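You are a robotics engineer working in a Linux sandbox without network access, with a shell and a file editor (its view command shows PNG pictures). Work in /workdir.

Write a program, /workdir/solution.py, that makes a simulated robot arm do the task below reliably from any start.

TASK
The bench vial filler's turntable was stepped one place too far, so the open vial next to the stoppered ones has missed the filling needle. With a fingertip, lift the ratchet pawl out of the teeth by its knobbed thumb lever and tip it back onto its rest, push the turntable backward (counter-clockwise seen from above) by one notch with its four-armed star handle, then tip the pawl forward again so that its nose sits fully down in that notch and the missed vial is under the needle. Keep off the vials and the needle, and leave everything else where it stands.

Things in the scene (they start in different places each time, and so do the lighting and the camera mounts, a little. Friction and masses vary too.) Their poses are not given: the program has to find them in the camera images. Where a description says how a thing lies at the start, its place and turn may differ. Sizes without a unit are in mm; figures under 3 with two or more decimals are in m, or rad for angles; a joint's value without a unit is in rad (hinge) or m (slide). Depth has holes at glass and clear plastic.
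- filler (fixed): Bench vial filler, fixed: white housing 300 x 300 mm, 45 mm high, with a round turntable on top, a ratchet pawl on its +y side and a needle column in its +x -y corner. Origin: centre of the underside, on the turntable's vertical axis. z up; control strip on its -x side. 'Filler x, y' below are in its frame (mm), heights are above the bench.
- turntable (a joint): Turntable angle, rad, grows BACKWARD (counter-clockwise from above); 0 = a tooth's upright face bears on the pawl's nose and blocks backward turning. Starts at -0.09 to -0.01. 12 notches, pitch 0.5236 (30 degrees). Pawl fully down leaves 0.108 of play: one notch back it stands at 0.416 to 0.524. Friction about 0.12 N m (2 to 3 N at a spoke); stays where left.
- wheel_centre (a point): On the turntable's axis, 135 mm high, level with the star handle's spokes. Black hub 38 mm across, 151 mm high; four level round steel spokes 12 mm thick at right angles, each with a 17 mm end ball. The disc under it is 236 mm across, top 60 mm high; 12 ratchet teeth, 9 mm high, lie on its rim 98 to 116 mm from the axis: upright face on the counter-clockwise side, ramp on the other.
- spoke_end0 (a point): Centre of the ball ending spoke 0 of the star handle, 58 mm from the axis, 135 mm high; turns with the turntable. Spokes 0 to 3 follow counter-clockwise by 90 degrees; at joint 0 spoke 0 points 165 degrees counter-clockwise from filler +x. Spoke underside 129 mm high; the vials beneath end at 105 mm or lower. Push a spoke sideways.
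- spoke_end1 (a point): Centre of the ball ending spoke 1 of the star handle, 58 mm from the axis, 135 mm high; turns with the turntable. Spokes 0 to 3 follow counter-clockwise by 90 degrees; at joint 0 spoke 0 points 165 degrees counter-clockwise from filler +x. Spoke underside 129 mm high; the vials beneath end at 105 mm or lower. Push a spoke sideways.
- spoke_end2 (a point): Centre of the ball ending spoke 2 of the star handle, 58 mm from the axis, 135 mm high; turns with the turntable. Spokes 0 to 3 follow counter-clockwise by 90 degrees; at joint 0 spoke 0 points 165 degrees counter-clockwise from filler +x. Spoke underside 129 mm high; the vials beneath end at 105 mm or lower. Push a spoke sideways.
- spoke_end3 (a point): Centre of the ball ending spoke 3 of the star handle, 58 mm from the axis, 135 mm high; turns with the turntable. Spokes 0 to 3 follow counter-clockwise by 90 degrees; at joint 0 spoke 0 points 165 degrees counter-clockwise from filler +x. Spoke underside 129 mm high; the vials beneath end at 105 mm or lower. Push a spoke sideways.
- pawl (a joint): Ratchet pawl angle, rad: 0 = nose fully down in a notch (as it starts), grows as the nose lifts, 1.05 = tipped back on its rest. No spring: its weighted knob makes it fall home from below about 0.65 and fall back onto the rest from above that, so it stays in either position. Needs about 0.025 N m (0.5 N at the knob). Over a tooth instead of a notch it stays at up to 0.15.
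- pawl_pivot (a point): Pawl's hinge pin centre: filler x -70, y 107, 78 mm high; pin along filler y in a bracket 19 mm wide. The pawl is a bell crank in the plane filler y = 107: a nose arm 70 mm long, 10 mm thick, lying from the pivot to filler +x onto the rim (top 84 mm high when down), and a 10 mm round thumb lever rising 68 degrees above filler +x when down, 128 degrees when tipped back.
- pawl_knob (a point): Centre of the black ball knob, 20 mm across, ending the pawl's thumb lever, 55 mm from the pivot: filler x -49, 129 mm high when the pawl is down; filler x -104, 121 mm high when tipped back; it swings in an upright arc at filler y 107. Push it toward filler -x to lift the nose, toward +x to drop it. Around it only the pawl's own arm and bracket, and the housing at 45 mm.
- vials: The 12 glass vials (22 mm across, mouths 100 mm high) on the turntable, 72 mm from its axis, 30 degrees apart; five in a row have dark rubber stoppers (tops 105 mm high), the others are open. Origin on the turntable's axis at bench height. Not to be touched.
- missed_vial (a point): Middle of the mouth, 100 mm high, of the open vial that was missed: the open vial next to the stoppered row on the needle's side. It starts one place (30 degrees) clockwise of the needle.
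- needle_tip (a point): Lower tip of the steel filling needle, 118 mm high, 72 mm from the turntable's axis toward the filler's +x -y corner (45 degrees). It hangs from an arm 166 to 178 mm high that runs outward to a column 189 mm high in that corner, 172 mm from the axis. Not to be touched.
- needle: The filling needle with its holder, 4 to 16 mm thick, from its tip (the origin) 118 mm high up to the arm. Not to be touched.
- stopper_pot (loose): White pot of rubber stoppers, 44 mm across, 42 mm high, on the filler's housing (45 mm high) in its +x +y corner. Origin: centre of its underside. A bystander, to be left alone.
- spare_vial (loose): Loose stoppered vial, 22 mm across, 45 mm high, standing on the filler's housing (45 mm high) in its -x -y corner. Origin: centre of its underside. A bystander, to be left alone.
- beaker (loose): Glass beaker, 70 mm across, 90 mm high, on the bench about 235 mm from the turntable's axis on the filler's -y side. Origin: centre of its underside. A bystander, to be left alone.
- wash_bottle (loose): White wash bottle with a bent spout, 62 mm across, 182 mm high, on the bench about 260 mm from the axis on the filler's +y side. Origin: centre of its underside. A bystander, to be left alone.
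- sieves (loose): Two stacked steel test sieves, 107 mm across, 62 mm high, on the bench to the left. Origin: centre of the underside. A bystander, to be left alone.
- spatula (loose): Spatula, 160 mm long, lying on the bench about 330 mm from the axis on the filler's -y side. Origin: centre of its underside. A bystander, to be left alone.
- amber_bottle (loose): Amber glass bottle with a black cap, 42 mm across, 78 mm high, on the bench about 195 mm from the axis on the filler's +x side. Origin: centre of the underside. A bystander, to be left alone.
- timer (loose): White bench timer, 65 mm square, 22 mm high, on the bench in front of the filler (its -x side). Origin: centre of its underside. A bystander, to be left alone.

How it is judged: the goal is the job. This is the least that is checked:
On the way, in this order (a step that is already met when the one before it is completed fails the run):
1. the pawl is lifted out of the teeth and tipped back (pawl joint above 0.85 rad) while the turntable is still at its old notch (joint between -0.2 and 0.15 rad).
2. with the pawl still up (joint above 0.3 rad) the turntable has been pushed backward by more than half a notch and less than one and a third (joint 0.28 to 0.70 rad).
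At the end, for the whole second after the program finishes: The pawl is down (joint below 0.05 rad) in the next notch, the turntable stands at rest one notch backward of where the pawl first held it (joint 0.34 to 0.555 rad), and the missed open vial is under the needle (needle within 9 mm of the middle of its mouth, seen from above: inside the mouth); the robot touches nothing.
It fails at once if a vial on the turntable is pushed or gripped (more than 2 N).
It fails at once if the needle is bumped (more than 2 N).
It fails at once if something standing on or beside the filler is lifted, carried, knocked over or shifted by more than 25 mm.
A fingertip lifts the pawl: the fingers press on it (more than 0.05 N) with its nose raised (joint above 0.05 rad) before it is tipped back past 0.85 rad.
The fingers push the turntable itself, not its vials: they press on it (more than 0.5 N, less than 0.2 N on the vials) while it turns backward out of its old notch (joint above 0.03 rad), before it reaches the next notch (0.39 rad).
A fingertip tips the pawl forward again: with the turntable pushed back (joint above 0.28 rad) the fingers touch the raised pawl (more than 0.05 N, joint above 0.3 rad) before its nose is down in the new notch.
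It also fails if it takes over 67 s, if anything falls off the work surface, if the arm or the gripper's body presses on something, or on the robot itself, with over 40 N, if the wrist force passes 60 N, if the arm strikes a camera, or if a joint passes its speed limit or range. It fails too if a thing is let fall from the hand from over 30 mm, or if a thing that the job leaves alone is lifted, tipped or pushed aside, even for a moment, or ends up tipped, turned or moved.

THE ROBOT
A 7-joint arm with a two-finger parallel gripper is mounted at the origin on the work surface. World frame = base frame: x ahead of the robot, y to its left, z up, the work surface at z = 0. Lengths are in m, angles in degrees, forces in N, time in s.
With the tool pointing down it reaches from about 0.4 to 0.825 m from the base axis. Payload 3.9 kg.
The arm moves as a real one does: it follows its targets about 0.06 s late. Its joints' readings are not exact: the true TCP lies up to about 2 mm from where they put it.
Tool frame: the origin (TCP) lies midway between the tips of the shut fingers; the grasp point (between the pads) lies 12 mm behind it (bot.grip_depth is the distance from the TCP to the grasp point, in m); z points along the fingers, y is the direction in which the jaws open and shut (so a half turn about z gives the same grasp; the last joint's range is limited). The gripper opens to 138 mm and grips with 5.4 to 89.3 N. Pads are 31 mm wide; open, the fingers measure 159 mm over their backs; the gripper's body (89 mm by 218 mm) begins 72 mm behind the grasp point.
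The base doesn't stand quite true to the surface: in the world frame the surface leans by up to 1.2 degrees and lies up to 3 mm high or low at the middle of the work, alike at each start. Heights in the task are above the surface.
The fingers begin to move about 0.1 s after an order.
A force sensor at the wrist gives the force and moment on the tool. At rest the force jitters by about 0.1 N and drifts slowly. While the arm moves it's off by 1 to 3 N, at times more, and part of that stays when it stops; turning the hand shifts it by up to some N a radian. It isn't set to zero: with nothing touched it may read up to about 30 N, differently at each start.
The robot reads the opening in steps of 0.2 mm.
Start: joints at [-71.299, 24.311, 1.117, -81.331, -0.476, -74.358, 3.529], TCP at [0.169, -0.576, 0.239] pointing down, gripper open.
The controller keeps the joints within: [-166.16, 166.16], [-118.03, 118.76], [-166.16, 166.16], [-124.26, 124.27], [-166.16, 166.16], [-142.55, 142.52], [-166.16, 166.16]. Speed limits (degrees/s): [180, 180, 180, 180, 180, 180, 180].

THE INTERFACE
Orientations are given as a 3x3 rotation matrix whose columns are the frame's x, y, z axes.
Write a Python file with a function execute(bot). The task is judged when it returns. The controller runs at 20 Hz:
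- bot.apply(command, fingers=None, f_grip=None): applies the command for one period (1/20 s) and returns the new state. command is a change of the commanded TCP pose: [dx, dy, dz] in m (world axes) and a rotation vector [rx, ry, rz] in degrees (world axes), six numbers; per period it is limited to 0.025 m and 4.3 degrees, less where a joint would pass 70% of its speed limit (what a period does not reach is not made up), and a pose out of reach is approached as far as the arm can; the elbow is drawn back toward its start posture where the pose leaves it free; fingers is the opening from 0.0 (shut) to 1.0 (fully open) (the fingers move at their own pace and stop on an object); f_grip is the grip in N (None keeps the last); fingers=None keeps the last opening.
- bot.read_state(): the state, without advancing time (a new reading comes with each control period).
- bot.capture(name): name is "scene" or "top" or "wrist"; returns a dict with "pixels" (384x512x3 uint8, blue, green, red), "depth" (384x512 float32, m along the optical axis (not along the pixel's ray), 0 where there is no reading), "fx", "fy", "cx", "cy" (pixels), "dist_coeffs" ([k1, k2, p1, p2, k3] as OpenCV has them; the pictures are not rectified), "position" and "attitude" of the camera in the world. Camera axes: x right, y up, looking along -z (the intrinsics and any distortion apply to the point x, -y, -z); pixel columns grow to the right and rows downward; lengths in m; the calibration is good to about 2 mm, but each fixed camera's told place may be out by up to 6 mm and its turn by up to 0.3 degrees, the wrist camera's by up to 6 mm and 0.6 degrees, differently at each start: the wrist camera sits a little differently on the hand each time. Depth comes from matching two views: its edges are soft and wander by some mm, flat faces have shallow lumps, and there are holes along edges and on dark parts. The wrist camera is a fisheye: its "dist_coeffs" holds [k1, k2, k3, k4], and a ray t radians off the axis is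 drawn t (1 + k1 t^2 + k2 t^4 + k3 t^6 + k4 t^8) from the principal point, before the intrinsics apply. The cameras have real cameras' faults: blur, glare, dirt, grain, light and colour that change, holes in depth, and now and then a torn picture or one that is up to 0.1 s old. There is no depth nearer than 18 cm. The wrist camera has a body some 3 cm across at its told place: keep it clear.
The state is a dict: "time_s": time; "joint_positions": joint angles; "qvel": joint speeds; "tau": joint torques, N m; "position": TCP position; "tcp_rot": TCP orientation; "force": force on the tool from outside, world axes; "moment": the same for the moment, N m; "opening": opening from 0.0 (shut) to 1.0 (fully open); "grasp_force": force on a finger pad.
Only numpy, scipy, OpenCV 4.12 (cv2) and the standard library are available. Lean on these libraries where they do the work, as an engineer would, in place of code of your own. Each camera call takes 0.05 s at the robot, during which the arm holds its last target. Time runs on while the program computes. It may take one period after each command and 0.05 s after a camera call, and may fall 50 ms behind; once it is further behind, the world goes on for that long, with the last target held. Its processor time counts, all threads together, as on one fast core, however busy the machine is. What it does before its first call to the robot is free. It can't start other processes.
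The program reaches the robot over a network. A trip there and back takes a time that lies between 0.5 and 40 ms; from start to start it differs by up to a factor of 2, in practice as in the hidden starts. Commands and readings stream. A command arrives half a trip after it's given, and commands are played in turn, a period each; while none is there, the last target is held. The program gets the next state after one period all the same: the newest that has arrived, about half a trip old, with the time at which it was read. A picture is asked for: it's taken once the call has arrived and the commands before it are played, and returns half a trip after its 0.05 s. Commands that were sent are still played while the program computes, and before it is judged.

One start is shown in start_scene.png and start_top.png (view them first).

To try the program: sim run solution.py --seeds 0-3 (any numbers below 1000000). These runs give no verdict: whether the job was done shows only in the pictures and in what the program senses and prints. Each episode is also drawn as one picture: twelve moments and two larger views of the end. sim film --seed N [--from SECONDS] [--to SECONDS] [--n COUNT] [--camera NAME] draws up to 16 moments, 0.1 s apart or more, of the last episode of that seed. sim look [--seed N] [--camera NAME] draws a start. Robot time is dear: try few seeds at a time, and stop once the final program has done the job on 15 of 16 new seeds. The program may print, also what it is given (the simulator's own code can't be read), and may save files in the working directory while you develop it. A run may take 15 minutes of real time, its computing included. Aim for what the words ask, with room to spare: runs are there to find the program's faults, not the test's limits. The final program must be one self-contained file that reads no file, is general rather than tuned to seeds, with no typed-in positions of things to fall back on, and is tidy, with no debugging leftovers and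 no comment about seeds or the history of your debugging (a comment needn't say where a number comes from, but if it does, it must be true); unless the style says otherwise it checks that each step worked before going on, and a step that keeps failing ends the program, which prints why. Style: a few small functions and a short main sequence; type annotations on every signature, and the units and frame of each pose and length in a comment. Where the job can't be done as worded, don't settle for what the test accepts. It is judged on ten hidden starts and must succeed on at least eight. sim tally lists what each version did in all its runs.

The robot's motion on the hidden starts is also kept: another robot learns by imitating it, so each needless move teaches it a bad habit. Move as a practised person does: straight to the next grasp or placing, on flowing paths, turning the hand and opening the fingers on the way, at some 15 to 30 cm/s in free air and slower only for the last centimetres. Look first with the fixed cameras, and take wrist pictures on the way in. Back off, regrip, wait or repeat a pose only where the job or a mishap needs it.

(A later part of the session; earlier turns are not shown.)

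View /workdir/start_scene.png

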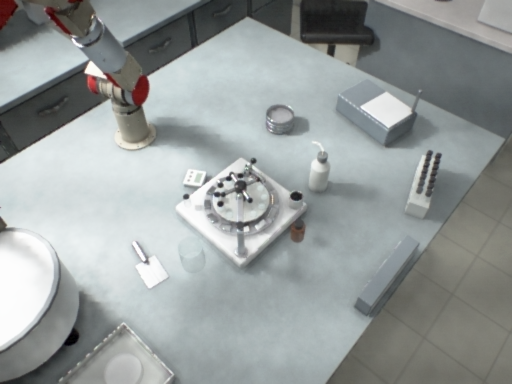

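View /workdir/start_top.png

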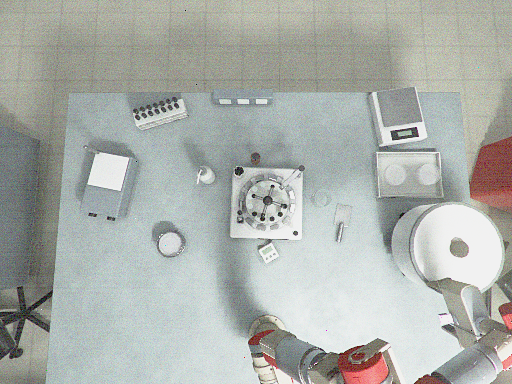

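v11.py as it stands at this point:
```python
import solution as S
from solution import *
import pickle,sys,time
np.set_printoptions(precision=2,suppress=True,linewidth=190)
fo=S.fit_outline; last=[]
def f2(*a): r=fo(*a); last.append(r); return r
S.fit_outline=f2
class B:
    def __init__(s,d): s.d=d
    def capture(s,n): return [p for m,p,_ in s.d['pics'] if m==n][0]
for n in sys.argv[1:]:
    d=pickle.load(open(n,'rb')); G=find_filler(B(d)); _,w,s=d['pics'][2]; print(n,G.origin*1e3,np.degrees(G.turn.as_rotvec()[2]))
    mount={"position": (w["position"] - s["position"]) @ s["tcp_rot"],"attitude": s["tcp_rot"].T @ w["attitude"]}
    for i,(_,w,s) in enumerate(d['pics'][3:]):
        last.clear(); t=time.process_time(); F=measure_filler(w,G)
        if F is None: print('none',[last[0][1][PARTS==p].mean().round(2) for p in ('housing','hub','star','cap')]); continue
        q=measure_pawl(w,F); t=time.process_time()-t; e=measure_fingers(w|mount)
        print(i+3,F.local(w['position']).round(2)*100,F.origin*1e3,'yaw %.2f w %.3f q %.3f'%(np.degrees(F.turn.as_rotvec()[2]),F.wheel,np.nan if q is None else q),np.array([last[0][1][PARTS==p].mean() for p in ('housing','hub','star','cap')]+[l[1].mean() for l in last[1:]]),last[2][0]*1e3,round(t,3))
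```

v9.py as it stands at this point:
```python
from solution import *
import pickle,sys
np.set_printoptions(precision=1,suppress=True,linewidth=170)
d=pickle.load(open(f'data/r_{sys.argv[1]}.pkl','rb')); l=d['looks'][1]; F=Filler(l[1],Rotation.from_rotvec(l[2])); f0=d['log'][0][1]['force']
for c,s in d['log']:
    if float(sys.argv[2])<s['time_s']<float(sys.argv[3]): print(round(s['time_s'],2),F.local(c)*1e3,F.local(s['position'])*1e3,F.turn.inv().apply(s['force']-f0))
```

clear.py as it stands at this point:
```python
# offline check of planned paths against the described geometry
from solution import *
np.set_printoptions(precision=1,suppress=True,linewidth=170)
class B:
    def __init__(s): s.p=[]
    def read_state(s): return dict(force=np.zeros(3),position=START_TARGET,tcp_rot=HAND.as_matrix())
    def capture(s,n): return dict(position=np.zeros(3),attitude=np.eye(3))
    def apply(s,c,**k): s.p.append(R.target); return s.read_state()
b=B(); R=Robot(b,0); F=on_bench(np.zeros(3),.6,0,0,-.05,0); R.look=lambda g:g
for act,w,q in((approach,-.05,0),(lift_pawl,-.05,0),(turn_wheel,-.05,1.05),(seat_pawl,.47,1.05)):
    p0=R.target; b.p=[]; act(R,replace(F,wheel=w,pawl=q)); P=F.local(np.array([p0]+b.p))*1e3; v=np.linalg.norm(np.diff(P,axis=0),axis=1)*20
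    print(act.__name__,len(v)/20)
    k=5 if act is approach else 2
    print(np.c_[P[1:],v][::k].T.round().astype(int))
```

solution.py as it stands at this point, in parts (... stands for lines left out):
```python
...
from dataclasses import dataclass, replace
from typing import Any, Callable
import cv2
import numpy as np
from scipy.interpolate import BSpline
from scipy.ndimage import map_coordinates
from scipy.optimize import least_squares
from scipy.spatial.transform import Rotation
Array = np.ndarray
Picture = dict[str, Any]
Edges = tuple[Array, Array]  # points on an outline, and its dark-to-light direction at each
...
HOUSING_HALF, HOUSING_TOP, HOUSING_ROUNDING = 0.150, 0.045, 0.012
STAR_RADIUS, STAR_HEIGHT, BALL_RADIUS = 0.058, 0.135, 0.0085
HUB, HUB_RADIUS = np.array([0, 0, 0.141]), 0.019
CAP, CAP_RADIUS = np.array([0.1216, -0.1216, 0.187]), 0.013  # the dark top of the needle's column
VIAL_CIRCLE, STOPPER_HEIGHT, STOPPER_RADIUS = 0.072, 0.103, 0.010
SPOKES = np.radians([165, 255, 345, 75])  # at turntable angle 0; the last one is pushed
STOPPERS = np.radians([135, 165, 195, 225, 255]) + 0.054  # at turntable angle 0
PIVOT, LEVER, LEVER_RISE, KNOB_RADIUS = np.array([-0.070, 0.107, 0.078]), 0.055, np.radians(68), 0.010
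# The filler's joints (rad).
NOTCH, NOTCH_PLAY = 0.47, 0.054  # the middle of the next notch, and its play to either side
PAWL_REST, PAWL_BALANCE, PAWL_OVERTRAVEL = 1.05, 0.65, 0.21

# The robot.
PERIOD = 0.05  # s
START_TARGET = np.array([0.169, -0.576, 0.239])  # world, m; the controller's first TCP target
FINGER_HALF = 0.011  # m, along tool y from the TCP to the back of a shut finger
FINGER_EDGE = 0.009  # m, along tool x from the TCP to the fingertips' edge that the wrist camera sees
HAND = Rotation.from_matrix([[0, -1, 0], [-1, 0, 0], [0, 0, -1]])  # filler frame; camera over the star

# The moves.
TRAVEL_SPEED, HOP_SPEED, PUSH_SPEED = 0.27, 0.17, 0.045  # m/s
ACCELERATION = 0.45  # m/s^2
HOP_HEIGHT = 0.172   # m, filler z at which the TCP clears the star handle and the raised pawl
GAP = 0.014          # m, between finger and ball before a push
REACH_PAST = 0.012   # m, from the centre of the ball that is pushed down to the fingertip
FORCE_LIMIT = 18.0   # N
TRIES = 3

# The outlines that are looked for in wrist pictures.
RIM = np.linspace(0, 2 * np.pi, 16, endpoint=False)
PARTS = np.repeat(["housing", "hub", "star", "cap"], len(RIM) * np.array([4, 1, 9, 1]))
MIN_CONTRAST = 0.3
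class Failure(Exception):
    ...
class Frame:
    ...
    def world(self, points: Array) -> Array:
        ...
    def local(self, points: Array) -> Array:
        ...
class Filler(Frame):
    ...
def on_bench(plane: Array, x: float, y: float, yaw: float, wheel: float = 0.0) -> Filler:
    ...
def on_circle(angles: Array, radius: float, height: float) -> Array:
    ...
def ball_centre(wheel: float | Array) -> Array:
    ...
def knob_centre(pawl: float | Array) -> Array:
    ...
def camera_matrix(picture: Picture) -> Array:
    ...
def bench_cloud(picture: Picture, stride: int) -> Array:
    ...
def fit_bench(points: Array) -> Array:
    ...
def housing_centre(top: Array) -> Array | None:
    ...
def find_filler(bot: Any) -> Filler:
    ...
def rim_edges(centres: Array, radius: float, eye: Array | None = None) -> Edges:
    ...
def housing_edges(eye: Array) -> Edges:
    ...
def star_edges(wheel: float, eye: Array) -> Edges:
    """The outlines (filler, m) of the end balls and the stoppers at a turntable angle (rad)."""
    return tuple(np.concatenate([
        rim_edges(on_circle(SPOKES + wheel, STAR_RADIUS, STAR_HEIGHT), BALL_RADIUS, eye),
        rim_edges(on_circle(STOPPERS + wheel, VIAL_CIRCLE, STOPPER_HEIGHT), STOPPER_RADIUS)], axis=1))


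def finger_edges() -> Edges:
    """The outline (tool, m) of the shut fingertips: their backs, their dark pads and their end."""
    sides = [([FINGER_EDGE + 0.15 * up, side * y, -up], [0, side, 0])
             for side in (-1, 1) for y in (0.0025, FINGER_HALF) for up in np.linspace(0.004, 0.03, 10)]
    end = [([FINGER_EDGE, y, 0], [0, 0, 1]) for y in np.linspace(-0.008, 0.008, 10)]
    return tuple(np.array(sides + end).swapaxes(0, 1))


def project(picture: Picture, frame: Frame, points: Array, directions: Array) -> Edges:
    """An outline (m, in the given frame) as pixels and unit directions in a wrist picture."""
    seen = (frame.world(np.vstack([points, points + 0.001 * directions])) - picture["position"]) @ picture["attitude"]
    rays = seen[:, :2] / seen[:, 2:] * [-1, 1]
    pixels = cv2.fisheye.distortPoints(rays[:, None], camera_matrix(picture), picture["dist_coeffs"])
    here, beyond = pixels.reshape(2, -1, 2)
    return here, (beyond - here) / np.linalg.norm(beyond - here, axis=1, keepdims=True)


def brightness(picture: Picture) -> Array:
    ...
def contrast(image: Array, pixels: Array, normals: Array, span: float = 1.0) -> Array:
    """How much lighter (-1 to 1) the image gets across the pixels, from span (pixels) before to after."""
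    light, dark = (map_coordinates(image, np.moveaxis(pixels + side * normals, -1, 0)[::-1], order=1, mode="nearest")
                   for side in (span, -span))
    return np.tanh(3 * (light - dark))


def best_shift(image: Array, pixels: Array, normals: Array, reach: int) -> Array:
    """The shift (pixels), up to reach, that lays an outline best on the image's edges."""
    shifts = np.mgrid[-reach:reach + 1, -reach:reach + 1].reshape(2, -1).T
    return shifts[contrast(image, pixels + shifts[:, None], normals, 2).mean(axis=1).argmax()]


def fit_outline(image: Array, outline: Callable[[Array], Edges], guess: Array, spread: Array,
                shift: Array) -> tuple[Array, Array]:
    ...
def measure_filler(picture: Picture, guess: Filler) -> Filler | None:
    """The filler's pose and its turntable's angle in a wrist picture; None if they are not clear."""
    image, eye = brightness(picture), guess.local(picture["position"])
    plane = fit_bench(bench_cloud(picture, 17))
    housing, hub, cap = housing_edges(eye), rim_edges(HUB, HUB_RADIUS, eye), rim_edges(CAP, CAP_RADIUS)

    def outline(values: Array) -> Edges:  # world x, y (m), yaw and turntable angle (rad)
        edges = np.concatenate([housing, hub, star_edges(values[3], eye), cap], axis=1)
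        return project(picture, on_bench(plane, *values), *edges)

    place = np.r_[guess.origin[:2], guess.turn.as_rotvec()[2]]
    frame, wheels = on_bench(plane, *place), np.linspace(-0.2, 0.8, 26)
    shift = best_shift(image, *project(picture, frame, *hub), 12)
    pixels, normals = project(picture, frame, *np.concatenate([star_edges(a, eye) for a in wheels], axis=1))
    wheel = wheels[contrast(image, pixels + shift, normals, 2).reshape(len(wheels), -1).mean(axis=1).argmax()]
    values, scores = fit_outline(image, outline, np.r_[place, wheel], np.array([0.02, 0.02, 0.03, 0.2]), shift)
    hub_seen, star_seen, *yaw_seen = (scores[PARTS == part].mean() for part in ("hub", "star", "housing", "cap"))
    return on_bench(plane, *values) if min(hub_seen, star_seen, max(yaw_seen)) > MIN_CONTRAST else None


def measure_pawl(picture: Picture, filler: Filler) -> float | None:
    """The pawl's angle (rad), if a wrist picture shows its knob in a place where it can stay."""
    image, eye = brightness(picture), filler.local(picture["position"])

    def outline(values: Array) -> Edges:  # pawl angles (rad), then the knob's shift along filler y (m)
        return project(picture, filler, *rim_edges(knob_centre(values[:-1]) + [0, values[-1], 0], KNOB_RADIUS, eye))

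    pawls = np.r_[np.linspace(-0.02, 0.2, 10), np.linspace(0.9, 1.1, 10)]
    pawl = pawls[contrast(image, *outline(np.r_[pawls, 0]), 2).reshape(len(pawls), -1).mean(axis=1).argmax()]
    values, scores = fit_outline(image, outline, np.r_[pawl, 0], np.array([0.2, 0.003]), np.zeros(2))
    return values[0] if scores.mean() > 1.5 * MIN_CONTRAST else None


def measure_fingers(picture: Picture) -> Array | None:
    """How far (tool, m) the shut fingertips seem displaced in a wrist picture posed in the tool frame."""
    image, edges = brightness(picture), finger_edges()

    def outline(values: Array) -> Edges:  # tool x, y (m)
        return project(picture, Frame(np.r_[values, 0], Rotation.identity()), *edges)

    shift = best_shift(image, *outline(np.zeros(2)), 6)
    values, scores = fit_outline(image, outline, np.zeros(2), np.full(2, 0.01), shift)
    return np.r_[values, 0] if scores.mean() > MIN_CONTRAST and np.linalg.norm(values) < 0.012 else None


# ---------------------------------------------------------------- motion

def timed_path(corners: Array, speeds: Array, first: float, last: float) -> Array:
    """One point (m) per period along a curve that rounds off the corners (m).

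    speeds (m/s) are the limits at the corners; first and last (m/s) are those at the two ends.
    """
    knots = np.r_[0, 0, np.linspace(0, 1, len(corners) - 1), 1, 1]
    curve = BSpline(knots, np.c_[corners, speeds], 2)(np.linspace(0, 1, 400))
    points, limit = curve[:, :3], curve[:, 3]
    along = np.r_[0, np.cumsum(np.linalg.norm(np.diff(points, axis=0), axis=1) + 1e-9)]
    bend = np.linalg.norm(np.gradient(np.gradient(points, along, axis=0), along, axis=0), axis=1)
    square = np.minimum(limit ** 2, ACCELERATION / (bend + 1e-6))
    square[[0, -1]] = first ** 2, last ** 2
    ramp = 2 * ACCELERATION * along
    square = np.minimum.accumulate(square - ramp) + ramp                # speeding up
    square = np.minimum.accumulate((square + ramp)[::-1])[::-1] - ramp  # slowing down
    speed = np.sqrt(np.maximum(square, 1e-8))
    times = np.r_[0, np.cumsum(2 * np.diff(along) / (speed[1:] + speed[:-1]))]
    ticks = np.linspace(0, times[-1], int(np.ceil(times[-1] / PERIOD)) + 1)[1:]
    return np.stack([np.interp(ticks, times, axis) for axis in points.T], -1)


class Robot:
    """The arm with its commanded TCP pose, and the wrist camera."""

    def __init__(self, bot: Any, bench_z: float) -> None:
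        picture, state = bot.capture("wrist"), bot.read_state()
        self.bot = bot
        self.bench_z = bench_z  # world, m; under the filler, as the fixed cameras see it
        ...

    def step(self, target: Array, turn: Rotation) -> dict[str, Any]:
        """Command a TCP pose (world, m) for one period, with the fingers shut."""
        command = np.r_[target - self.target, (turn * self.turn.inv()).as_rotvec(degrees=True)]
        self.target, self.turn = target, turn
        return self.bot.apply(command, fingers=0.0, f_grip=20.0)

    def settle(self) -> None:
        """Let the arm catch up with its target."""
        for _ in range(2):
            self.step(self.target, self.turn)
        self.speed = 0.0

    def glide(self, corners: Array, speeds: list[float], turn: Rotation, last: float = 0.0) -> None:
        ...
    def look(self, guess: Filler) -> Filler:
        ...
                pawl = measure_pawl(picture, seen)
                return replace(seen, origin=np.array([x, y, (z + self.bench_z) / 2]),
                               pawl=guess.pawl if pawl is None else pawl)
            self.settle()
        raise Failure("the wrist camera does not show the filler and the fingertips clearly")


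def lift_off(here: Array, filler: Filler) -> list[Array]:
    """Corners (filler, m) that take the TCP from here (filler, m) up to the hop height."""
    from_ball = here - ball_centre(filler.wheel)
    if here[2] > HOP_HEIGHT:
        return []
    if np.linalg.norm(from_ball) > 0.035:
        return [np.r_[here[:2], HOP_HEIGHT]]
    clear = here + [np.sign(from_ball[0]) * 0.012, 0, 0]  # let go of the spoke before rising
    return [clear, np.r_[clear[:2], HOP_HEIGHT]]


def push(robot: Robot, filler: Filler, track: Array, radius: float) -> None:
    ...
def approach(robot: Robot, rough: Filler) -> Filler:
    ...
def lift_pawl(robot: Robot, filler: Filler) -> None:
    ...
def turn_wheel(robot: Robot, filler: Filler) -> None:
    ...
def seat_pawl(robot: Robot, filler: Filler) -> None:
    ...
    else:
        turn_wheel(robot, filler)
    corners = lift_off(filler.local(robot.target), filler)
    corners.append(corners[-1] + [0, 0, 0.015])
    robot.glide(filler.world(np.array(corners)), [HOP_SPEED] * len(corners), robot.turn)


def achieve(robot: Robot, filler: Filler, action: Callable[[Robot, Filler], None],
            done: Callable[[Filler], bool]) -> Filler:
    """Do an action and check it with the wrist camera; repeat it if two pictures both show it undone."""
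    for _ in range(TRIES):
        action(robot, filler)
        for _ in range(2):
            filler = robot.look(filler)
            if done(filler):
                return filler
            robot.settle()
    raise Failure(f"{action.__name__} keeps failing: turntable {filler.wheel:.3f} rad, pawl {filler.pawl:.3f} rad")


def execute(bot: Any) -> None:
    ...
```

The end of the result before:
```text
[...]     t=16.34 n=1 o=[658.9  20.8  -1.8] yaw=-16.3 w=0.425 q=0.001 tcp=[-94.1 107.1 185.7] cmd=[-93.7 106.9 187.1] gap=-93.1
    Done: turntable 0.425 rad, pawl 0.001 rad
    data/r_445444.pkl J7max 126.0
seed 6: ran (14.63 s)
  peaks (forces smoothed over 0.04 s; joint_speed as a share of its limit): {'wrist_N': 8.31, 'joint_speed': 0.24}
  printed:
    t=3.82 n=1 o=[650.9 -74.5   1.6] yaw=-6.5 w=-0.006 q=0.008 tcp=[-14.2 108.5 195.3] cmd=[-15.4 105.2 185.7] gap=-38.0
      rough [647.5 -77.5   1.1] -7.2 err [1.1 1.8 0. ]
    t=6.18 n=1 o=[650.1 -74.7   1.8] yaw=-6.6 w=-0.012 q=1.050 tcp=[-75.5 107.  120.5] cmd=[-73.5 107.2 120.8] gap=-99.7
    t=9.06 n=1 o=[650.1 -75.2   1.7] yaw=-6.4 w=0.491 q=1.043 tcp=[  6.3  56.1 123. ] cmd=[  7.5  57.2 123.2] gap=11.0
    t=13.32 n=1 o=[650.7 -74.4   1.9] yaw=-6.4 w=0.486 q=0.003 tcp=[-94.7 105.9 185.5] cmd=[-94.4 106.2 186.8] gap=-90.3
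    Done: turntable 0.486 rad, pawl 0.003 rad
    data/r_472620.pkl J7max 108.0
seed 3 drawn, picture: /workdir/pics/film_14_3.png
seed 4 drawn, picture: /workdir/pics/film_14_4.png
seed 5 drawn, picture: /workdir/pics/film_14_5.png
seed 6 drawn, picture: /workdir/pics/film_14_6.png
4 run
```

```bash
cd /workdir; OMP_NUM_THREADS=1 python3 v11.py data/r_*.pkl; cat > v12.py <<'E'
import solution as S
from solution import *
import pickle,sys
S.MIN_CONTRAST=-1
class B:
    def __init__(s,d): s.d=d
    def capture(s,n): return [p for m,p,_ in s.d['pics'] if m==n][0]
fo=S.fit_outline; last=[]
def f2(im,o,*a): r=fo(im,o,*a); last.append(o(r[0])[0]); return r
S.fit_outline=f2; ims=[];k=4
for a in sys.argv[1:]:
    n,ii=a.split(':'); d=pickle.load(open(f'data/r_{n}.pkl','rb')); G=find_filler(B(d)); _,w,s=d['pics'][2]
    mount={"position": (w["position"] - s["position"]) @ s["tcp_rot"],"attitude": s["tcp_rot"].T @ w["attitude"]}
    for i in ii.split(','):
        w=d['pics'][int(i)][1]; last.clear(); F=measure_filler(w,G); measure_pawl(w,F); measure_fingers(w|mount)
        im=cv2.resize(w['pixels'],None,fx=k,fy=k,interpolation=cv2.INTER_CUBIC)
        for u in np.vstack(last): cv2.circle(im,tuple(np.round((u+.5)*k-.5).astype(int)),1,(0,0,255),-1)
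        ims.append(im[65*k:245*k,170*k:335*k])
while len(ims)%3: ims.append(ims[0]*0)
cv2.imwrite('a.png',np.vstack([np.hstack(ims[i:i+3]) for i in range(0,len(ims),3)]))
E
python3 v12.py 436601:3,6 445444:3,5,7 460016:3; python3 v9.py 445444 8.4 17 | awk 'NR%2'
```

View /workdir/a.png

```text
data/r_436601.pkl [657.5  -37.5   -0.29] -25.154469911464428
3 [-1.  3. 38.] [665.53 -36.9   -6.89] yaw -24.77 w -0.044 q 0.004 [0.76 0.96 0.89 0.9  0.87 0.46] [-16.73   3.69] 0.037
4 [-0.  3. 38.] [665.32 -37.    -6.9 ] yaw -24.78 w -0.045 q 0.002 [0.78 0.96 0.89 0.9  0.9  0.45] [-17.08   3.61] 0.033
5 [-0.  2. 37.] [665.12 -36.88  -6.96] yaw -24.81 w -0.042 q -0.006 [0.77 0.97 0.88 0.89 0.88 0.45] [-17.12   3.62] 0.03
6 [-0.  3. 37.] [665.11 -36.96  -6.83] yaw -24.88 w -0.042 q -0.003 [0.77 0.97 0.88 0.9  0.9  0.45] [-16.9    3.61] 0.032
7 [-0.  3. 37.] [665.14 -36.97  -6.98] yaw -24.74 w -0.045 q -0.005 [0.78 0.97 0.88 0.9  0.9  0.44] [-16.96   3.6 ] 0.033
8 [-0.  3. 37.] [665.27 -36.97  -6.98] yaw -24.75 w -0.044 q 0.000 [0.78 0.96 0.88 0.9  0.91 0.45] [-16.93   3.55] 0.031
data/r_445444.pkl [657.5   12.5   -0.78] -16.179817094216084
3 [ 0.  3. 37.] [656.19  13.    -2.93] yaw -16.49 w -0.080 q 0.003 [0.82 0.98 0.89 0.9  0.98 0.67] [9.1  0.78] 0.034
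4 [-6.  4. 30.] [655.47  12.47  -3.16] yaw -16.41 w -0.087 q 1.036 [0.69 0.95 0.79 0.93 0.97 0.6 ] [5.29 1.93] 0.032
5 [ 2. -1. 30.] [656.11  12.34  -3.1 ] yaw -16.51 w 0.519 q 1.044 [0.75 0.95 0.77 0.92 0.52 0.67] [7.2  2.44] 0.031
6 [ 2. -2. 30.] [656.08  12.48  -3.03] yaw -16.49 w 0.521 q 1.048 [0.75 0.93 0.77 0.93 0.5  0.61] [7.53 2.1 ] 0.029
7 [-2. -1. 30.] [655.73  12.17  -3.11] yaw -16.25 w 0.512 q 1.313 [0.7  0.92 0.84 0.97 0.53 0.66] [8.84 1.06] 0.031
8 [-2. -1. 30.] [655.75  12.17  -3.03] yaw -16.41 w 0.514 q 1.304 [0.71 0.94 0.84 0.98 0.55 0.64] [8.85 0.99] 0.03
9 [-1. -1. 30.] [655.94  12.18  -2.96] yaw -16.33 w 0.442 q 1.218 [0.71 0.93 0.85 0.97 0.51 0.53] [8.81 0.99] 0.032
10 [-8.  4. 37.] [655.58  12.28  -2.95] yaw -16.33 w 0.425 q -0.000 [0.76 0.92 0.88 0.96 0.96 0.67] [9.46 0.73] 0.032
data/r_460016.pkl [592.5  -22.5    1.86] 10.637946754646727
3 [ 0.  3. 38.] [592.99 -17.52  -0.3 ] yaw 10.15 w -0.078 q 0.007 [0.8  0.95 0.88 0.9  0.97 0.64] [ 4.62 -0.27] 0.034
4 [-6.  3. 30.] [592.6  -18.05   0.5 ] yaw 10.13 w -0.081 q 1.058 [0.66 0.86 0.79 0.78 0.99 0.66] [0.49 0.29] 0.033
5 [ 2. -2. 30.] [592.44 -18.29   0.02] yaw 10.11 w 0.498 q 1.074 [0.7  0.89 0.74 0.89 0.79 0.75] [1.46 0.87] 0.033
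6 [-8.  3. 36.] [593.44 -17.75   0.5 ] yaw 10.18 w 0.492 q 0.004 [0.75 0.92 0.86 0.91 0.94 0.68] [ 4.58 -0.37] 0.035
data/r_472620.pkl [647.5  -77.5    1.09] -7.211768823322731
3 [ 0.  3. 37.] [648.92 -75.38   2.21] yaw -6.54 w -0.006 q 0.008 [0.72 0.9  0.86 0.92 0.96 0.71] [1.14 1.81] 0.032
4 [-6.  3. 30.] [648.23 -75.61   2.53] yaw -6.58 w -0.012 q 1.052 [0.7  0.81 0.69 0.91 0.97 0.58] [-8.53  4.03] 0.038
5 [ 2. -2. 30.] [648.23 -76.12   2.26] yaw -6.46 w 0.491 q 1.053 [0.65 0.7  0.77 0.92 0.95 0.81] [0.58 3.12] 0.033
6 [-8.  3. 36.] [648.76 -75.31   2.78] yaw -6.44 w 0.487 q 0.006 [0.71 0.74 0.77 0.94 0.97 0.59] [3.9  1.55] 0.031
8.42 [ 39.1  54.9 123. ] [ 40.4  56.1 116.1] [ 2.3  1.2 -2.1]
8.52 [ 34.6  55.6 123. ] [ 39.4  55.8 117.7] [ 7.9  3.5 -5.7]
8.62 [ 30.2  56.4 123. ] [ 34.   57.2 118.8] [ 5.3  2.8 -3.3]
8.72 [ 25.8  57.  123. ] [ 27.2  59.3 119. ] [ 3.7  2.2 -2.2]
8.82 [ 21.6  57.2 123. ] [ 23.1  58.4 120.8] [ 3.   1.2 -1.2]
8.92 [ 17.7  57.2 123. ] [ 20.2  58.3 121.6] [ 5.3  2.3 -3. ]
9.02 [ 14.2  57.1 123. ] [ 15.5  58.1 122.2] [ 2.9  1.9 -1.3]
9.12 [ 10.9  57.  123. ] [ 12.1  57.4 122.8] [ 3.2  2.  -0.8]
9.22 [  8.1  56.8 123. ] [  9.4  57.3 122.8] [ 3.8  2.2 -1.7]
9.32 [  7.5  56.7 123. ] [  6.5  56.8 122.9] [ 1.6  1.5 -0.2]
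9.47 [  7.5  56.7 123. ] [  6.4  55.3 122.9] [ 1.  -0.2  0.2]
9.64 [  7.5  56.7 123. ] [  6.6  56.  122.8] [1.3 0.1 0.4]
9.74 [  8.1  56.7 123. ] [  6.5  56.4 122.8] [1.3 0.1 0.1]
9.84 [ 12.1  56.7 124.1] [  6.4  56.2 123. ] [ 0.6 -0.2 -1.1]
9.94 [ 16.6  56.7 129.4] [  8.9  55.8 127.6] [ 0.2  0.1 -0.4]
10.04 [ 19.2  56.7 139.8] [ 17.3  56.4 135.2] [2.3 0.6 0.2]
10.14 [ 19.2  56.7 152.3] [ 19.1  55.3 144.1] [1.5 0.2 0.9]
10.24 [ 15.8  56.7 161.2] [ 17.2  54.8 151.1] [ 1.1 -0.3 -0.7]
10.34 [  8.8  56.7 167.4] [ 14.6  54.5 161.2] [ 0.5  0.2 -0.1]
10.44 [ -2.8  56.6 171.2] [  8.4  54.4 170.6] [0.6 0.3 2. ]
10.54 [-18.7  56.4 171.9] [ -5.5  52.8 172.9] [1.7 0.2 0.4]
10.64 [-32.5  56.3 169.4] [-22.1  53.3 173.1] [1.  0.6 0.3]
10.74 [-41.3  56.3 164.2] [-37.5  56.7 169.7] [ 0.1 -0.1  0.3]
10.84 [-46.2  56.2 156.6] [-45.4  60.7 163.2] [0.2 1.7 0.5]
10.94 [-47.7  56.2 146.3] [-47.7  57.  154.3] [ 0.8 -0.5 -1.1]
11.04 [-47.3  56.2 137.3] [-46.9  57.  147.4] [1.2 0.3 1.9]
11.14 [-46.2  56.2 130.4] [-46.4  57.1 137.7] [ 1.2  0.7 -0.3]
11.24 [-44.2  56.2 125.3] [-45.4  56.6 130.1] [ 1.3  0.2 -0.4]
11.34 [-40.7  56.2 123.1] [-44.   57.2 124. ] [1.1 0.4 0.1]
11.44 [-36.3  56.3 123.1] [-42.5  56.2 119.8] [ 0.7  0.3 -0.9]
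11.54 [-32.8  56.5 123.1] [-38.4  55.1 120.7] [ 1.  -0.4  0.3]
11.64 [-30.8  56.9 123.1] [-32.8  56.3 121.4] [ 2.2  0.5 -0.1]
11.74 [-30.8  56.9 123.1] [-32.8  55.8 121.8] [ 1.3 -0.1 -0.4]
11.9 [-30.8  56.9 123.1] [-32.8  55.8 122. ] [-0.2 -0.5 -0.6]
12.07 [-30.8  56.9 123.1] [-32.7  55.8 122. ] [-0.9 -0.7 -1.3]
12.17 [-28.9  57.4 123.1] [-32.3  56.  122. ] [-2.8 -1.2 -0.8]
12.27 [-28.4  57.5 123.1] [-29.   57.2 122.1] [ 0.4  0.9 -1.2]
12.43 [-28.9  57.5 123.1] [-27.8  57.4 123.1] [-0.2 -0.1 -0.1]
12.53 [-33.1  57.5 124.3] [-27.8  57.4 123.1] [ 0.2 -0.4  0.4]
12.63 [-37.6  57.5 129.7] [-29.2  58.1 123.4] [ 1.6  0.1 -0.4]
12.73 [-40.1  57.5 140.5] [-35.5  57.9 131.3] [ 0.7  0.3 -0.7]
12.83 [-40.7  57.6 151.2] [-41.8  58.5 141.8] [ 0.5  1.5 -0.2]
12.93 [-43.9  59.2 159. ] [-45.5  56.1 151.5] [ 0.7 -0.5  0.3]
13.03 [-51.4  62.9 165.3] [-46.3  57.  160. ] [ 0.8 -0.1 -0.5]
13.13 [-63.9  69.2 169.8] [-49.1  60.4 170. ] [ 2.5 -0.4  1.9]
13.23 [-78.8  76.6 171.8] [-66.5  70.1 173.3] [ 1.  -0.9 -0.1]
13.33 [-93.9  84.1 172.1] [-86.9  84.2 173.1] [0.8 1.  0.1]
13.43 [-108.7   91.5  170.6] [-104.3   95.5  172.2] [0.5 1.5 0.6]
13.53 [-122.4   98.3  166.5] [-117.1   98.1  169.5] [ 1.2 -0.7  0.8]
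13.63 [-131.7  103.   160. ] [-130.4  103.3  164. ] [-0.5  1.3 -0.1]
13.73 [-136.9  105.6  151.5] [-137.4  105.7  156.3] [ 1.2  0.  -0.3]
13.83 [-138.7  106.5  140.9] [-139.4  106.8  150.1] [ 0.1 -0.2  1.6]
13.93 [-138.5  106.5  131.2] [-138.8  106.9  139.6] [ 1.7  0.3 -0.1]
14.03 [-137.9  106.5  123.3] [-138.3  106.2  129.6] [ 1.   0.1 -0.3]
14.13 [-136.8  106.5  116.9] [-137.5  106.1  121.2] [ 0.5  0.3 -0.2]
14.23 [-135.   106.5  111.8] [-136.4  106.3  114.7] [1.3 0.3 0.1]
14.33 [-131.8  106.5  109.4] [-134.8  107.   109.6] [1.2 0.4 0.2]
14.43 [-127.4  106.5  109.8] [-133.   106.3  106.1] [ 0.9  0.1 -0.9]
14.53 [-123.1  106.5  110.9] [-129.5  105.2  107.4] [ 0.4 -0.1  0.3]
14.63 [-119.   106.5  112.7] [-123.8  105.9  109.8] [1.3 0.6 1.3]
14.73 [-115.1  106.5  114.7] [-120.6  105.9  112.5] [-3.2  0.6  4.1]
14.83 [-111.1  106.5  116.3] [-116.7  105.9  115.4] [-6.2 -0.7  9.9]
14.93 [-107.2  106.6  117.7] [-109.1  106.7  116.2] [ 1.4 -0.5 -0.4]
15.03 [-103.5  106.6  118.7] [-104.6  106.5  117.5] [0.8 0.6 0.3]
15.13 [-100.2  106.6  119.6] [-101.4  105.9  118.4] [0.9 0.1 0.3]
15.23 [-97.1 106.6 120.3] [-98.  105.2 119.4] [ 0.8 -0.   0.2]
15.33 [-94.3 106.6 121. ] [-95.2 105.  120.1] [ 1.1  0.  -0.2]
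15.43 [-93.8 106.6 121.1] [-93.  106.1 120.5] [ 2.   0.7 -0.2]
15.53 [-93.8 106.6 121.6] [-93.5 106.2 120.6] [ 0.6  0.3 -0. ]
15.63 [-93.8 106.6 125.7] [-94.3 105.7 121.2] [ 0.8 -0.2 -0.6]
15.73 [-93.8 106.6 134. ] [-94.6 105.8 124. ] [ 1.7  0.4 -1.7]
15.83 [-93.8 106.6 146.4] [-95.1 106.  133.9] [ 1.7 -0.3 -0.7]
15.93 [-93.8 106.6 161.8] [-94.6 106.7 149.8] [ 0.4 -0.   0.1]
16.03 [-93.8 106.6 174.2] [-94.  107.1 165.7] [1.1 0.4 0.7]
16.13 [-93.8 106.6 182.5] [-94.2 107.1 176.9] [ 1.3 -0.1  0.7]
16.23 [-93.8 106.6 186.6] [-94.2 107.  183.8] [0.9 0.4 0.5]
```

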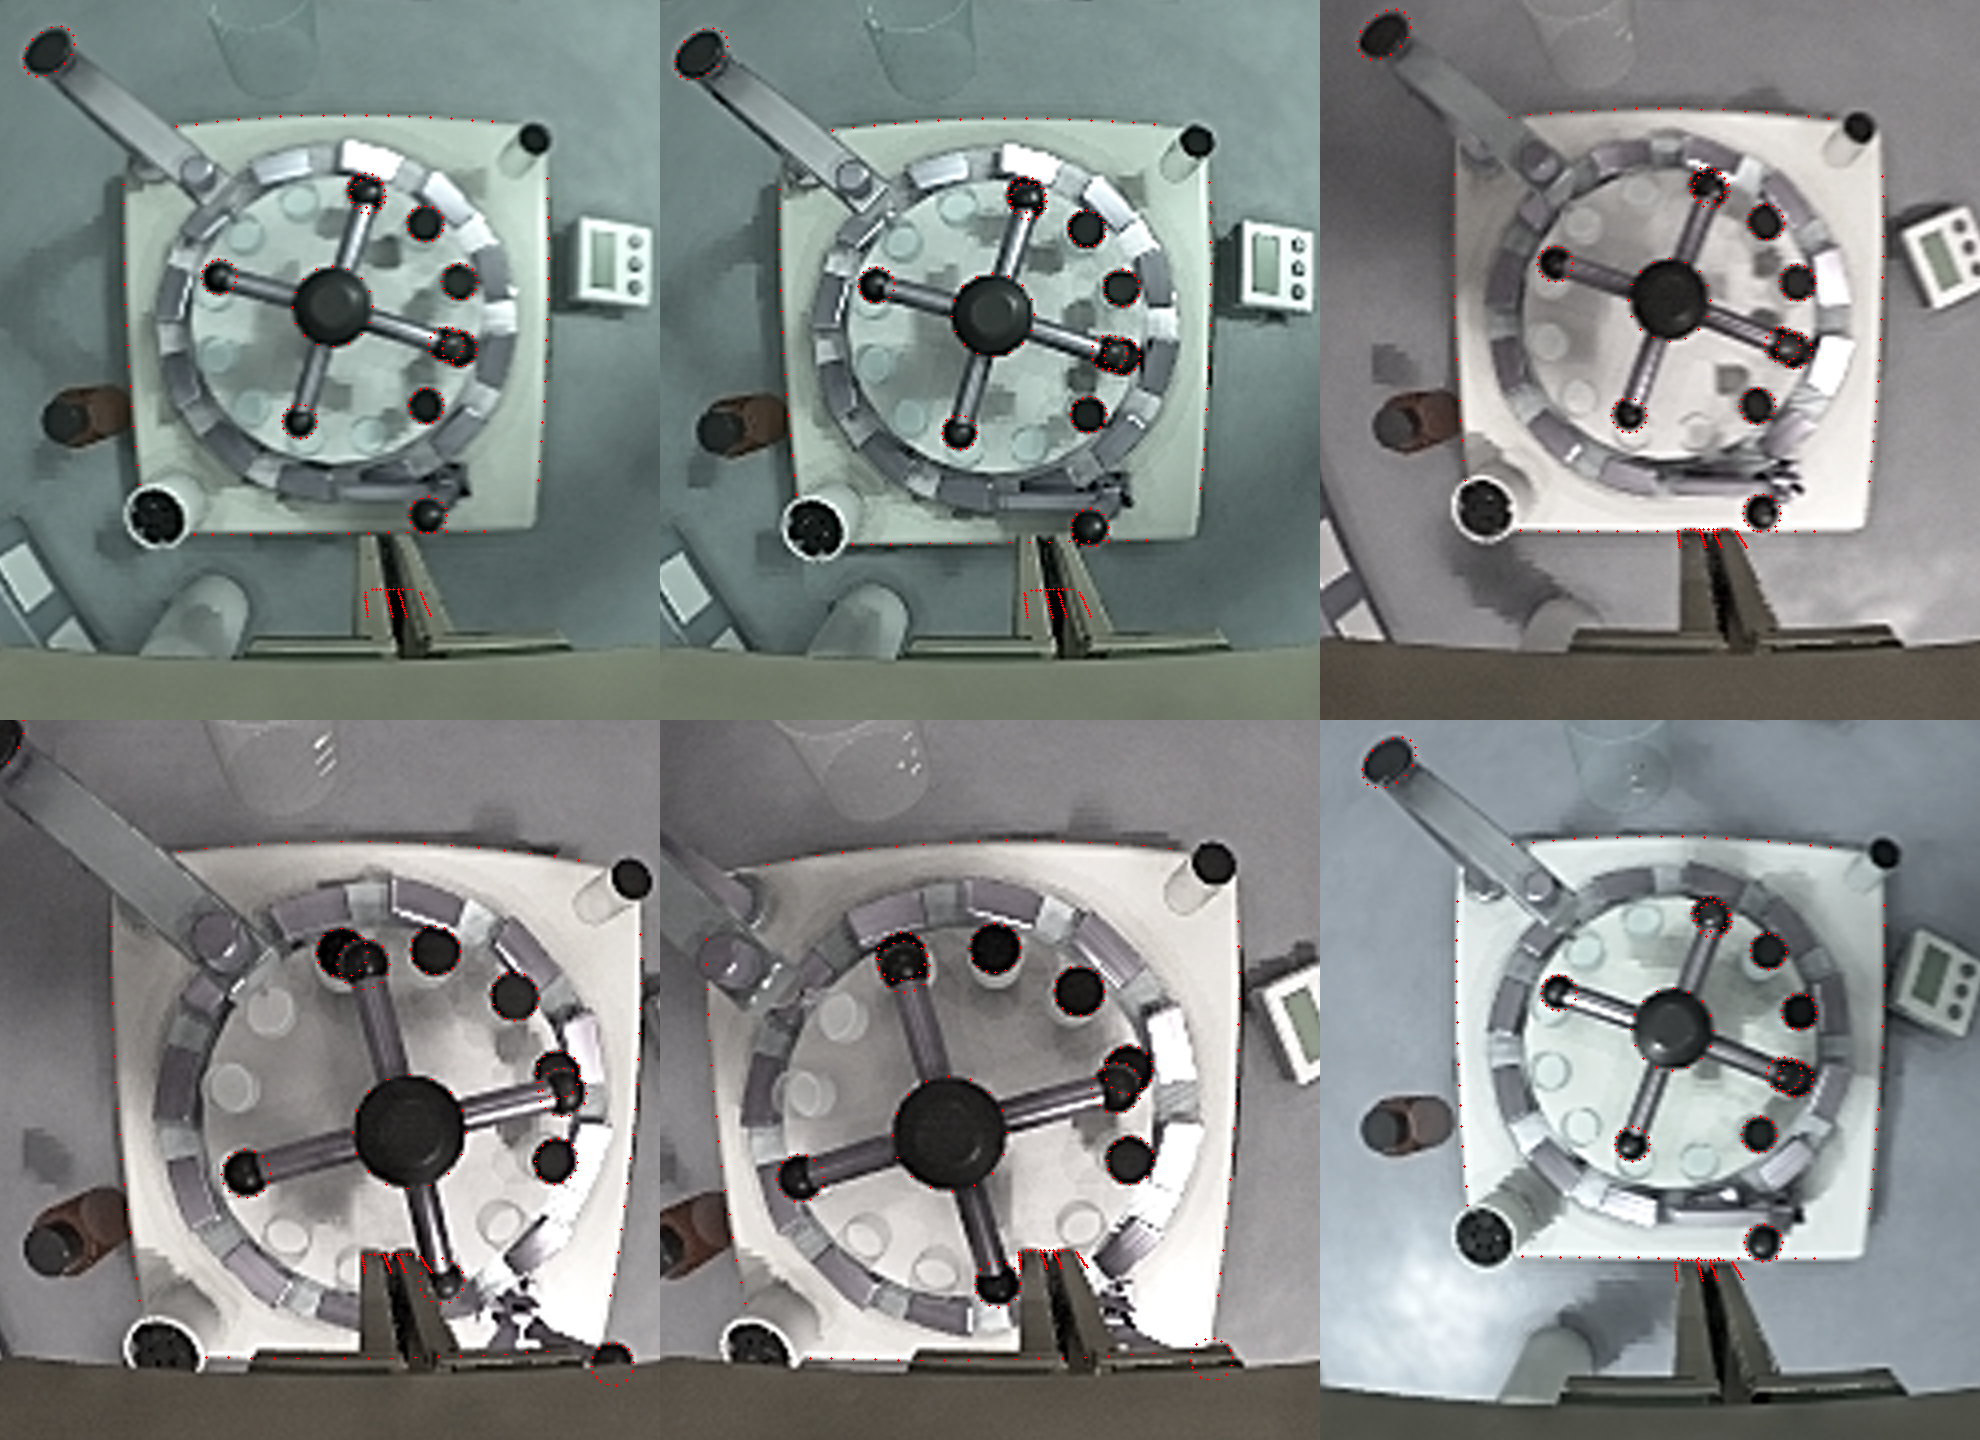

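```bash
cd /workdir; python3 - <<'E'
s=open('solution.py').read()
a=s.index('def finger_edges'); b=s.index('def project')
s=s[:a]+'''def finger_edges(x: float, y: float) -> Edges:
    """The sides (tool, m) of the shut fingertips and of their dark pads, displaced by x, y (m)."""
    sides = [([x + FINGER_EDGE + 0.15 * up, y + side * half, -up], [0, side, 0])
             for side in (-1, 1) for half in (0.0025, FINGER_HALF) for up in np.linspace(0.004, 0.03, 10)]
    return tuple(np.array(sides).swapaxes(0, 1))


'''+s[b:]
a=s.index('def measure_fingers'); b=s.index('# ---------------------------------------------------------------- motion')
s=s[:a]+'''def measure_fingers(picture: Picture) -> Array | None:
    """How far (tool, m) the shut fingertips seem displaced, in a wrist picture posed in the tool frame.

    Their end is sought in the depth, where it stands out against any bench, their sides in the colours.
    """
    tool, image = Frame(np.zeros(3), Rotation.identity()), brightness(picture)
    beyond = cv2.GaussianBlur((picture["depth"] > 0.23).astype(np.float32), (0, 0), 1.5) / 3
    xs = np.linspace(-0.012, 0.012, 49)
    ends = np.array([[FINGER_EDGE + x, y, 0] for x in xs for y in (-0.004, -0.002, 0, 0.002, 0.004)])
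    end_seen = contrast(beyond, *project(picture, tool, ends, np.array([0, 0, 1]))).reshape(len(xs), -1).mean(axis=1)
    x = xs[end_seen.argmax()]

    def outline(values: Array) -> Edges:  # tool y (m)
        return project(picture, tool, *finger_edges(x, values[0]))

    shift = best_shift(image, *outline(np.zeros(1)), 6, 0)
    (y,), sides_seen = fit_outline(image, outline, np.zeros(1), np.array([0.02]), shift)
    return np.array([x, y, 0]) if min(end_seen.max(), sides_seen.mean()) > 0.6 * MIN_CONTRAST else None


'''+s[b:]
s=s.replace('''normals: Array, reach: int) -> Array:
    """The shift (pixels), up to reach, that lays an outline best on the image's edges."""
    shifts = np.mgrid[-reach:reach + 1, -reach:reach + 1]''','''normals: Array, across: int, down: int) -> Array:
    """The shift, up to across and down (pixels) either way, that lays an outline best on the image's edges."""
    shifts = np.mgrid[-across:across + 1, -down:down + 1]''').replace("*hub), 12)","*hub), 12, 12)")
s=s.replace("    return values[0] if scores.mean() > 1.5 * MIN_CONTRAST else None","    return values[0] if scores.mean() > 2 * MIN_CONTRAST and abs(values[0] - pawl) < 0.08 else None")

a=s.index('def timed_path'); b=s.index('class Robot')
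s=s[:a]+'''def timed_path(corners: Array, first: float, last: float) -> Array:
    """One row per period along a curve that rounds off the corners, from speed first to last (m/s).

    A row holds a position (m), then values that are carried along, then a speed limit (m/s).
    """
    knots = np.r_[0, 0, np.linspace(0, 1, len(corners) - 1), 1, 1]
    curve = BSpline(knots, corners, 2)(np.linspace(0, 1, 400))
    along = np.r_[0, np.cumsum(np.linalg.norm(np.diff(curve[:, :3], axis=0), axis=1) + 1e-9)]
    bend = np.linalg.norm(np.gradient(np.gradient(curve[:, :3], along, axis=0), along, axis=0), axis=1)
    square = np.minimum(curve[:, -1] ** 2, ACCELERATION / (bend + 1e-6))
    square[[0, -1]] = first ** 2, last ** 2
    ramp = 2 * ACCELERATION * along
    square = np.minimum.accumulate(square - ramp) + ramp                # speeding up
    square = np.minimum.accumulate((square + ramp)[::-1])[::-1] - ramp  # slowing down
    speed = np.sqrt(np.maximum(square, 1e-8))
    times = np.r_[0, np.cumsum(2 * np.diff(along) / (speed[1:] + speed[:-1]))]
    ticks = np.linspace(0, times[-1], int(np.ceil(times[-1] / PERIOD)) + 1)[1:]
    return np.stack([np.interp(ticks, times, column) for column in curve.T], -1)


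'''+s[b:]
a=s.index('    def settle'); b=s.index('    def look')
s=s[:a]+'''    def settle(self, periods: int = 2) -> None:
        """Let the arm catch up with its target."""
        for _ in range(periods):
            self.step(self.target, self.turn)
        self.speed = 0.0

    def pose(self, filler: Filler) -> Array:
        """The commanded TCP position (filler, m) and the hand's yaw from HAND (rad)."""
        return np.r_[filler.local(self.target), (filler.turn.inv() * self.turn * HAND.inv()).as_rotvec()[2]]

    def glide(self, filler: Filler, poses: Array, speeds: list[float], last: float = 0.0) -> None:
        """Flow past poses (filler x, y, z in m, yaw in rad) at speeds (m/s), and end at speed last (m/s)."""
        start, free = self.turn, self.bot.read_state()["force"]
        turns = filler.turn * Rotation.from_rotvec(np.outer(poses[:, 3], [0, 0, 1])) * HAND
        corners = np.c_[filler.world(poses[:, :3]), (turns * start.inv()).as_rotvec(), speeds]
        path = timed_path(np.vstack([np.r_[self.target, 0, 0, 0, speeds[0]], corners]), self.speed, last)
        for index, row in enumerate(path):
            state = self.step(row[:3], Rotation.from_rotvec(row[3:6]) * start)
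            if np.linalg.norm(state["force"] - free) > FORCE_LIMIT:
                for earlier in path[:index][::-1][:8]:
                    self.step(earlier[:3], self.turn)
                raise Failure("the hand ran into something")
        self.speed = last

'''+s[b:]
a=s.index('def lift_off'); b=s.index('def achieve')
s=s[:a]+'''def at_height(pose: Array, z: float) -> Array:
    """The pose (filler; m, rad) moved up or down to z (m)."""
    return np.r_[pose[:2], z, pose[3]]


def backed_off(pose: Array, distance: float | Array) -> Array:
    """Poses (filler; m, rad) moved square to the fingers' backs; a positive distance (m) is toward +x."""
    return pose + distance * np.stack([np.cos(pose[..., 3]), np.sin(pose[..., 3]), *np.zeros((2, *pose.shape[:-1]))], -1)


def lift_off(here: Array, filler: Filler) -> list[Array]:
    """Poses that take the hand from here (all filler; m, rad) up to the hop height."""
    from_ball = here[:3] - ball_centre(filler.wheel)
    if here[2] > HOP_HEIGHT:
        return []
    if np.linalg.norm(from_ball) > 0.035:
        return [at_height(here, HOP_HEIGHT)]
    clear = backed_off(here, np.sign(from_ball[0]) * GAP)  # let go of the spoke before rising
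    return [clear, at_height(clear, HOP_HEIGHT)]


def push(robot: Robot, filler: Filler, track: Array, radius: float, below: Array) -> None:
    """Push a ball of a radius (m) with a finger's back.

    track: three places of the ball's centre (filler, m), each with the hand's yaw (rad).
    below: how far (m) the fingertip is under that centre, before the push and at each place.
    """
    side, here = np.sign(track[0, 0] - track[-1, 0]), robot.pose(filler)
    poses = backed_off(track[[0, 0, 1, 2]], side * (radius + FINGER_HALF + np.array([[GAP], [0], [0], [0]])))
    poses[:, 2] -= below
    if np.linalg.norm((here - poses[1])[:3]) < GAP / 2:  # still touching it: go on from here
        robot.glide(filler, poses[2:] + here - poses[1], [NUDGE_SPEED] * 2)
        robot.settle(6)
    else:
        hop = [*lift_off(here, filler), at_height(poses[0], HOP_HEIGHT)]
        robot.glide(filler, np.vstack([*hop, poses]), [HOP_SPEED] * len(hop) + [PUSH_SPEED] * 3 + [PUSH_SPEED / 2])
        robot.settle()


# ---------------------------------------------------------------- the job

def approach(robot: Robot, rough: Filler) -> Filler:
    """Go over the pawl, shutting the fingers, and measure the filler on the way down."""
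    above = at_height(backed_off(np.r_[knob_centre(0.0), 0], KNOB_RADIUS + FINGER_HALF + GAP), HOP_HEIGHT + 0.015)
    rise = np.array([0, 0, 0.075, 0])  # m
    robot.glide(rough, np.array([robot.pose(rough) + rise, above + rise, above]), [TRAVEL_SPEED] * 3, 1.5 * PUSH_SPEED)
    return robot.look(rough)


def swing_pawl(robot: Robot, filler: Filler, start: float, end: float, below: Array) -> None:
    """Push the knob from pawl angle start to end (rad), over its balance point; see push for below (m)."""
    push(robot, filler, np.c_[knob_centre(np.linspace(start, end, 3)), np.zeros(3)], KNOB_RADIUS, below)


def lift_pawl(robot: Robot, filler: Filler) -> None:
    """Tip the pawl back; it falls the last bit onto its rest."""
    swing_pawl(robot, filler, 0.0, PAWL_BALANCE + PAWL_OVERTRAVEL, BELOW_LIFTING)


def turn_wheel(robot: Robot, filler: Filler) -> None:
    """Push a spoke's end ball to the middle of the next notch, turning the hand with the spoke."""
    wheels = np.linspace(filler.wheel, NOTCH, 3)
    yaws = np.maximum(SPOKES[-1] + wheels - np.pi / 2, LEAST_YAW)
    push(robot, filler, np.c_[ball_centre(wheels), yaws], BALL_RADIUS + PUSH_LEAD, BELOW_SPOKE)


def seat_pawl(robot: Robot, filler: Filler) -> None:
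    """Tip the pawl forward or, if its nose lies on a tooth, bring the notch under it; then let go."""
    if filler.pawl > PAWL_BALANCE:
        swing_pawl(robot, filler, PAWL_REST, PAWL_BALANCE - PAWL_OVERTRAVEL, BELOW_DROPPING)
    else:
        turn_wheel(robot, filler)
    poses = lift_off(robot.pose(filler), filler)
    poses.append(at_height(poses[-1], HOP_HEIGHT + 0.015))
    robot.glide(filler, np.array(poses), [HOP_SPEED] * len(poses))


'''+s[b:]
s=s.replace('''REACH_PAST = 0.012   # m, from the centre of the ball that is pushed down to the fingertip
''','''PUSH_LEAD = 0.001    # m, that the arm runs on past the end of a push
LEAST_YAW = -0.17    # rad, of the hand from HAND; keeps the last joint well within its range
''').replace('''TRIES = 3
''','''TRIES = 3

# Fingertip below the ball's centre (m): before a push, and at its start, middle and end. The finger
# grips the knob by friction, so it has to rise along the knob's arc, steeply at first when dropping.
BELOW_LIFTING = np.array([0.015, 0.015, 0.011, 0.006])
BELOW_DROPPING = np.array([0.027, 0.021, 0.009, 0.008])
BELOW_SPOKE = np.array([0.008, 0.010, 0.011, 0.011])
''').replace("PUSH_SPEED = 0.27, 0.17, 0.045","PUSH_SPEED, NUDGE_SPEED = 0.27, 0.17, 0.045, 0.01").replace("FINGER_HALF = 0.011 ","FINGER_HALF = 0.0105 ")
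open('solution.py','w').write(s)
E
cat > v13.py <<'E'
import solution as S
from solution import *
import pickle,sys,glob
np.set_printoptions(precision=1,suppress=True,linewidth=190)
fo=S.fit_outline; last=[]
def f2(*a): r=fo(*a); last.append(r); return r
S.fit_outline=f2
for n in sorted(glob.glob('data/r_*')+glob.glob('data/old/r_*')):
    d=pickle.load(open(n,'rb')); _,w,s=d['pics'][2]
    mount={"position": (w["position"] - s["position"]) @ s["tcp_rot"],"attitude": s["tcp_rot"].T @ w["attitude"]}
    print(n,*[(None if (e:=measure_fingers(w|mount)) is None else e[:2]*1e3, round(float(last[-1][1].mean()),2)) for _,w,s in d['pics'][3:9]])
E
python3 v13.py | sed 's/array//g'; sed -i 's/P=F.local(np.array(\[p0\]+b.p))\*1e3; v=np.linalg.norm(np.diff(P,axis=0),axis=1)\*20/P=np.array([p0]+b.p)*[1e3,1e3,1e3,57.3]; v=np.linalg.norm(np.diff(P[:,:3],axis=0),axis=1)*20/; s/s.p.append(R.target)/s.p.append(R.pose(F))/; s/p0=R.target/p0=R.pose(F)/; s/linewidth=170/linewidth=270/' clear.py; python3 clear.py
```

```text
data/old/r_435530.pkl (([ 2. , -4.6]), 0.62) (([ 2.5, -4.6]), 0.59) (([ 2.5, -4.6]), 0.54) (([ 2.5, -4.7]), 0.55) (([ 2.5, -4.9]), 0.58) (([ 6. , -5.8]), 0.43)
data/old/r_446983.pkl (([1. , 0.4]), 0.64) (([ 7.5, -2.7]), 0.32) (None, 0.46) (None, 0.47) (([ 0.5, -0. ]), 0.69) (([0.5, 0.2]), 0.66)
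data/old/r_452942.pkl (([1., 1.]), 0.49) (([2. , 0.8]), 0.4) (([2.5, 0.5]), 0.31) (([1., 1.]), 0.4) (([1. , 1.2]), 0.48) (None, 0.16)
data/r_436601.pkl (None, 0.15) (None, 0.09) (None, 0.1) (([ 9. , 11.7]), 0.31) (([ 9. , 12.1]), 0.31) (([ 9. , 12.2]), 0.32)
data/r_445444.pkl (([10.5,  0.4]), 0.42) (None, 0.15) (([10.5,  3.8]), 0.32) (([10.5,  5.1]), 0.4) (([10.5,  0.6]), 0.37) (([10.5,  0.7]), 0.35)
data/r_460016.pkl (([ 4. , -0.1]), 0.64) (([12. , -2.9]), 0.32) (None, 0.47) (([ 4. , -0.3]), 0.68)
data/r_472620.pkl (([4., 1.]), 0.52) (([11.5,  2.5]), 0.29) (None, 0.52) (([4. , 1.5]), 0.49)
Traceback (most recent call last):
  File "/workdir/clear.py", line 9, in <module>
    b=B(); R=Robot(b,0); F=on_bench(np.zeros(3),.6,0,0,-.05,0); R.look=lambda g:g
                           ~~~~~~~~^^^^^^^^^^^^^^^^^^^^^^^^^^^
TypeError: on_bench() takes from 4 to 5 positional arguments but 6 were given
```

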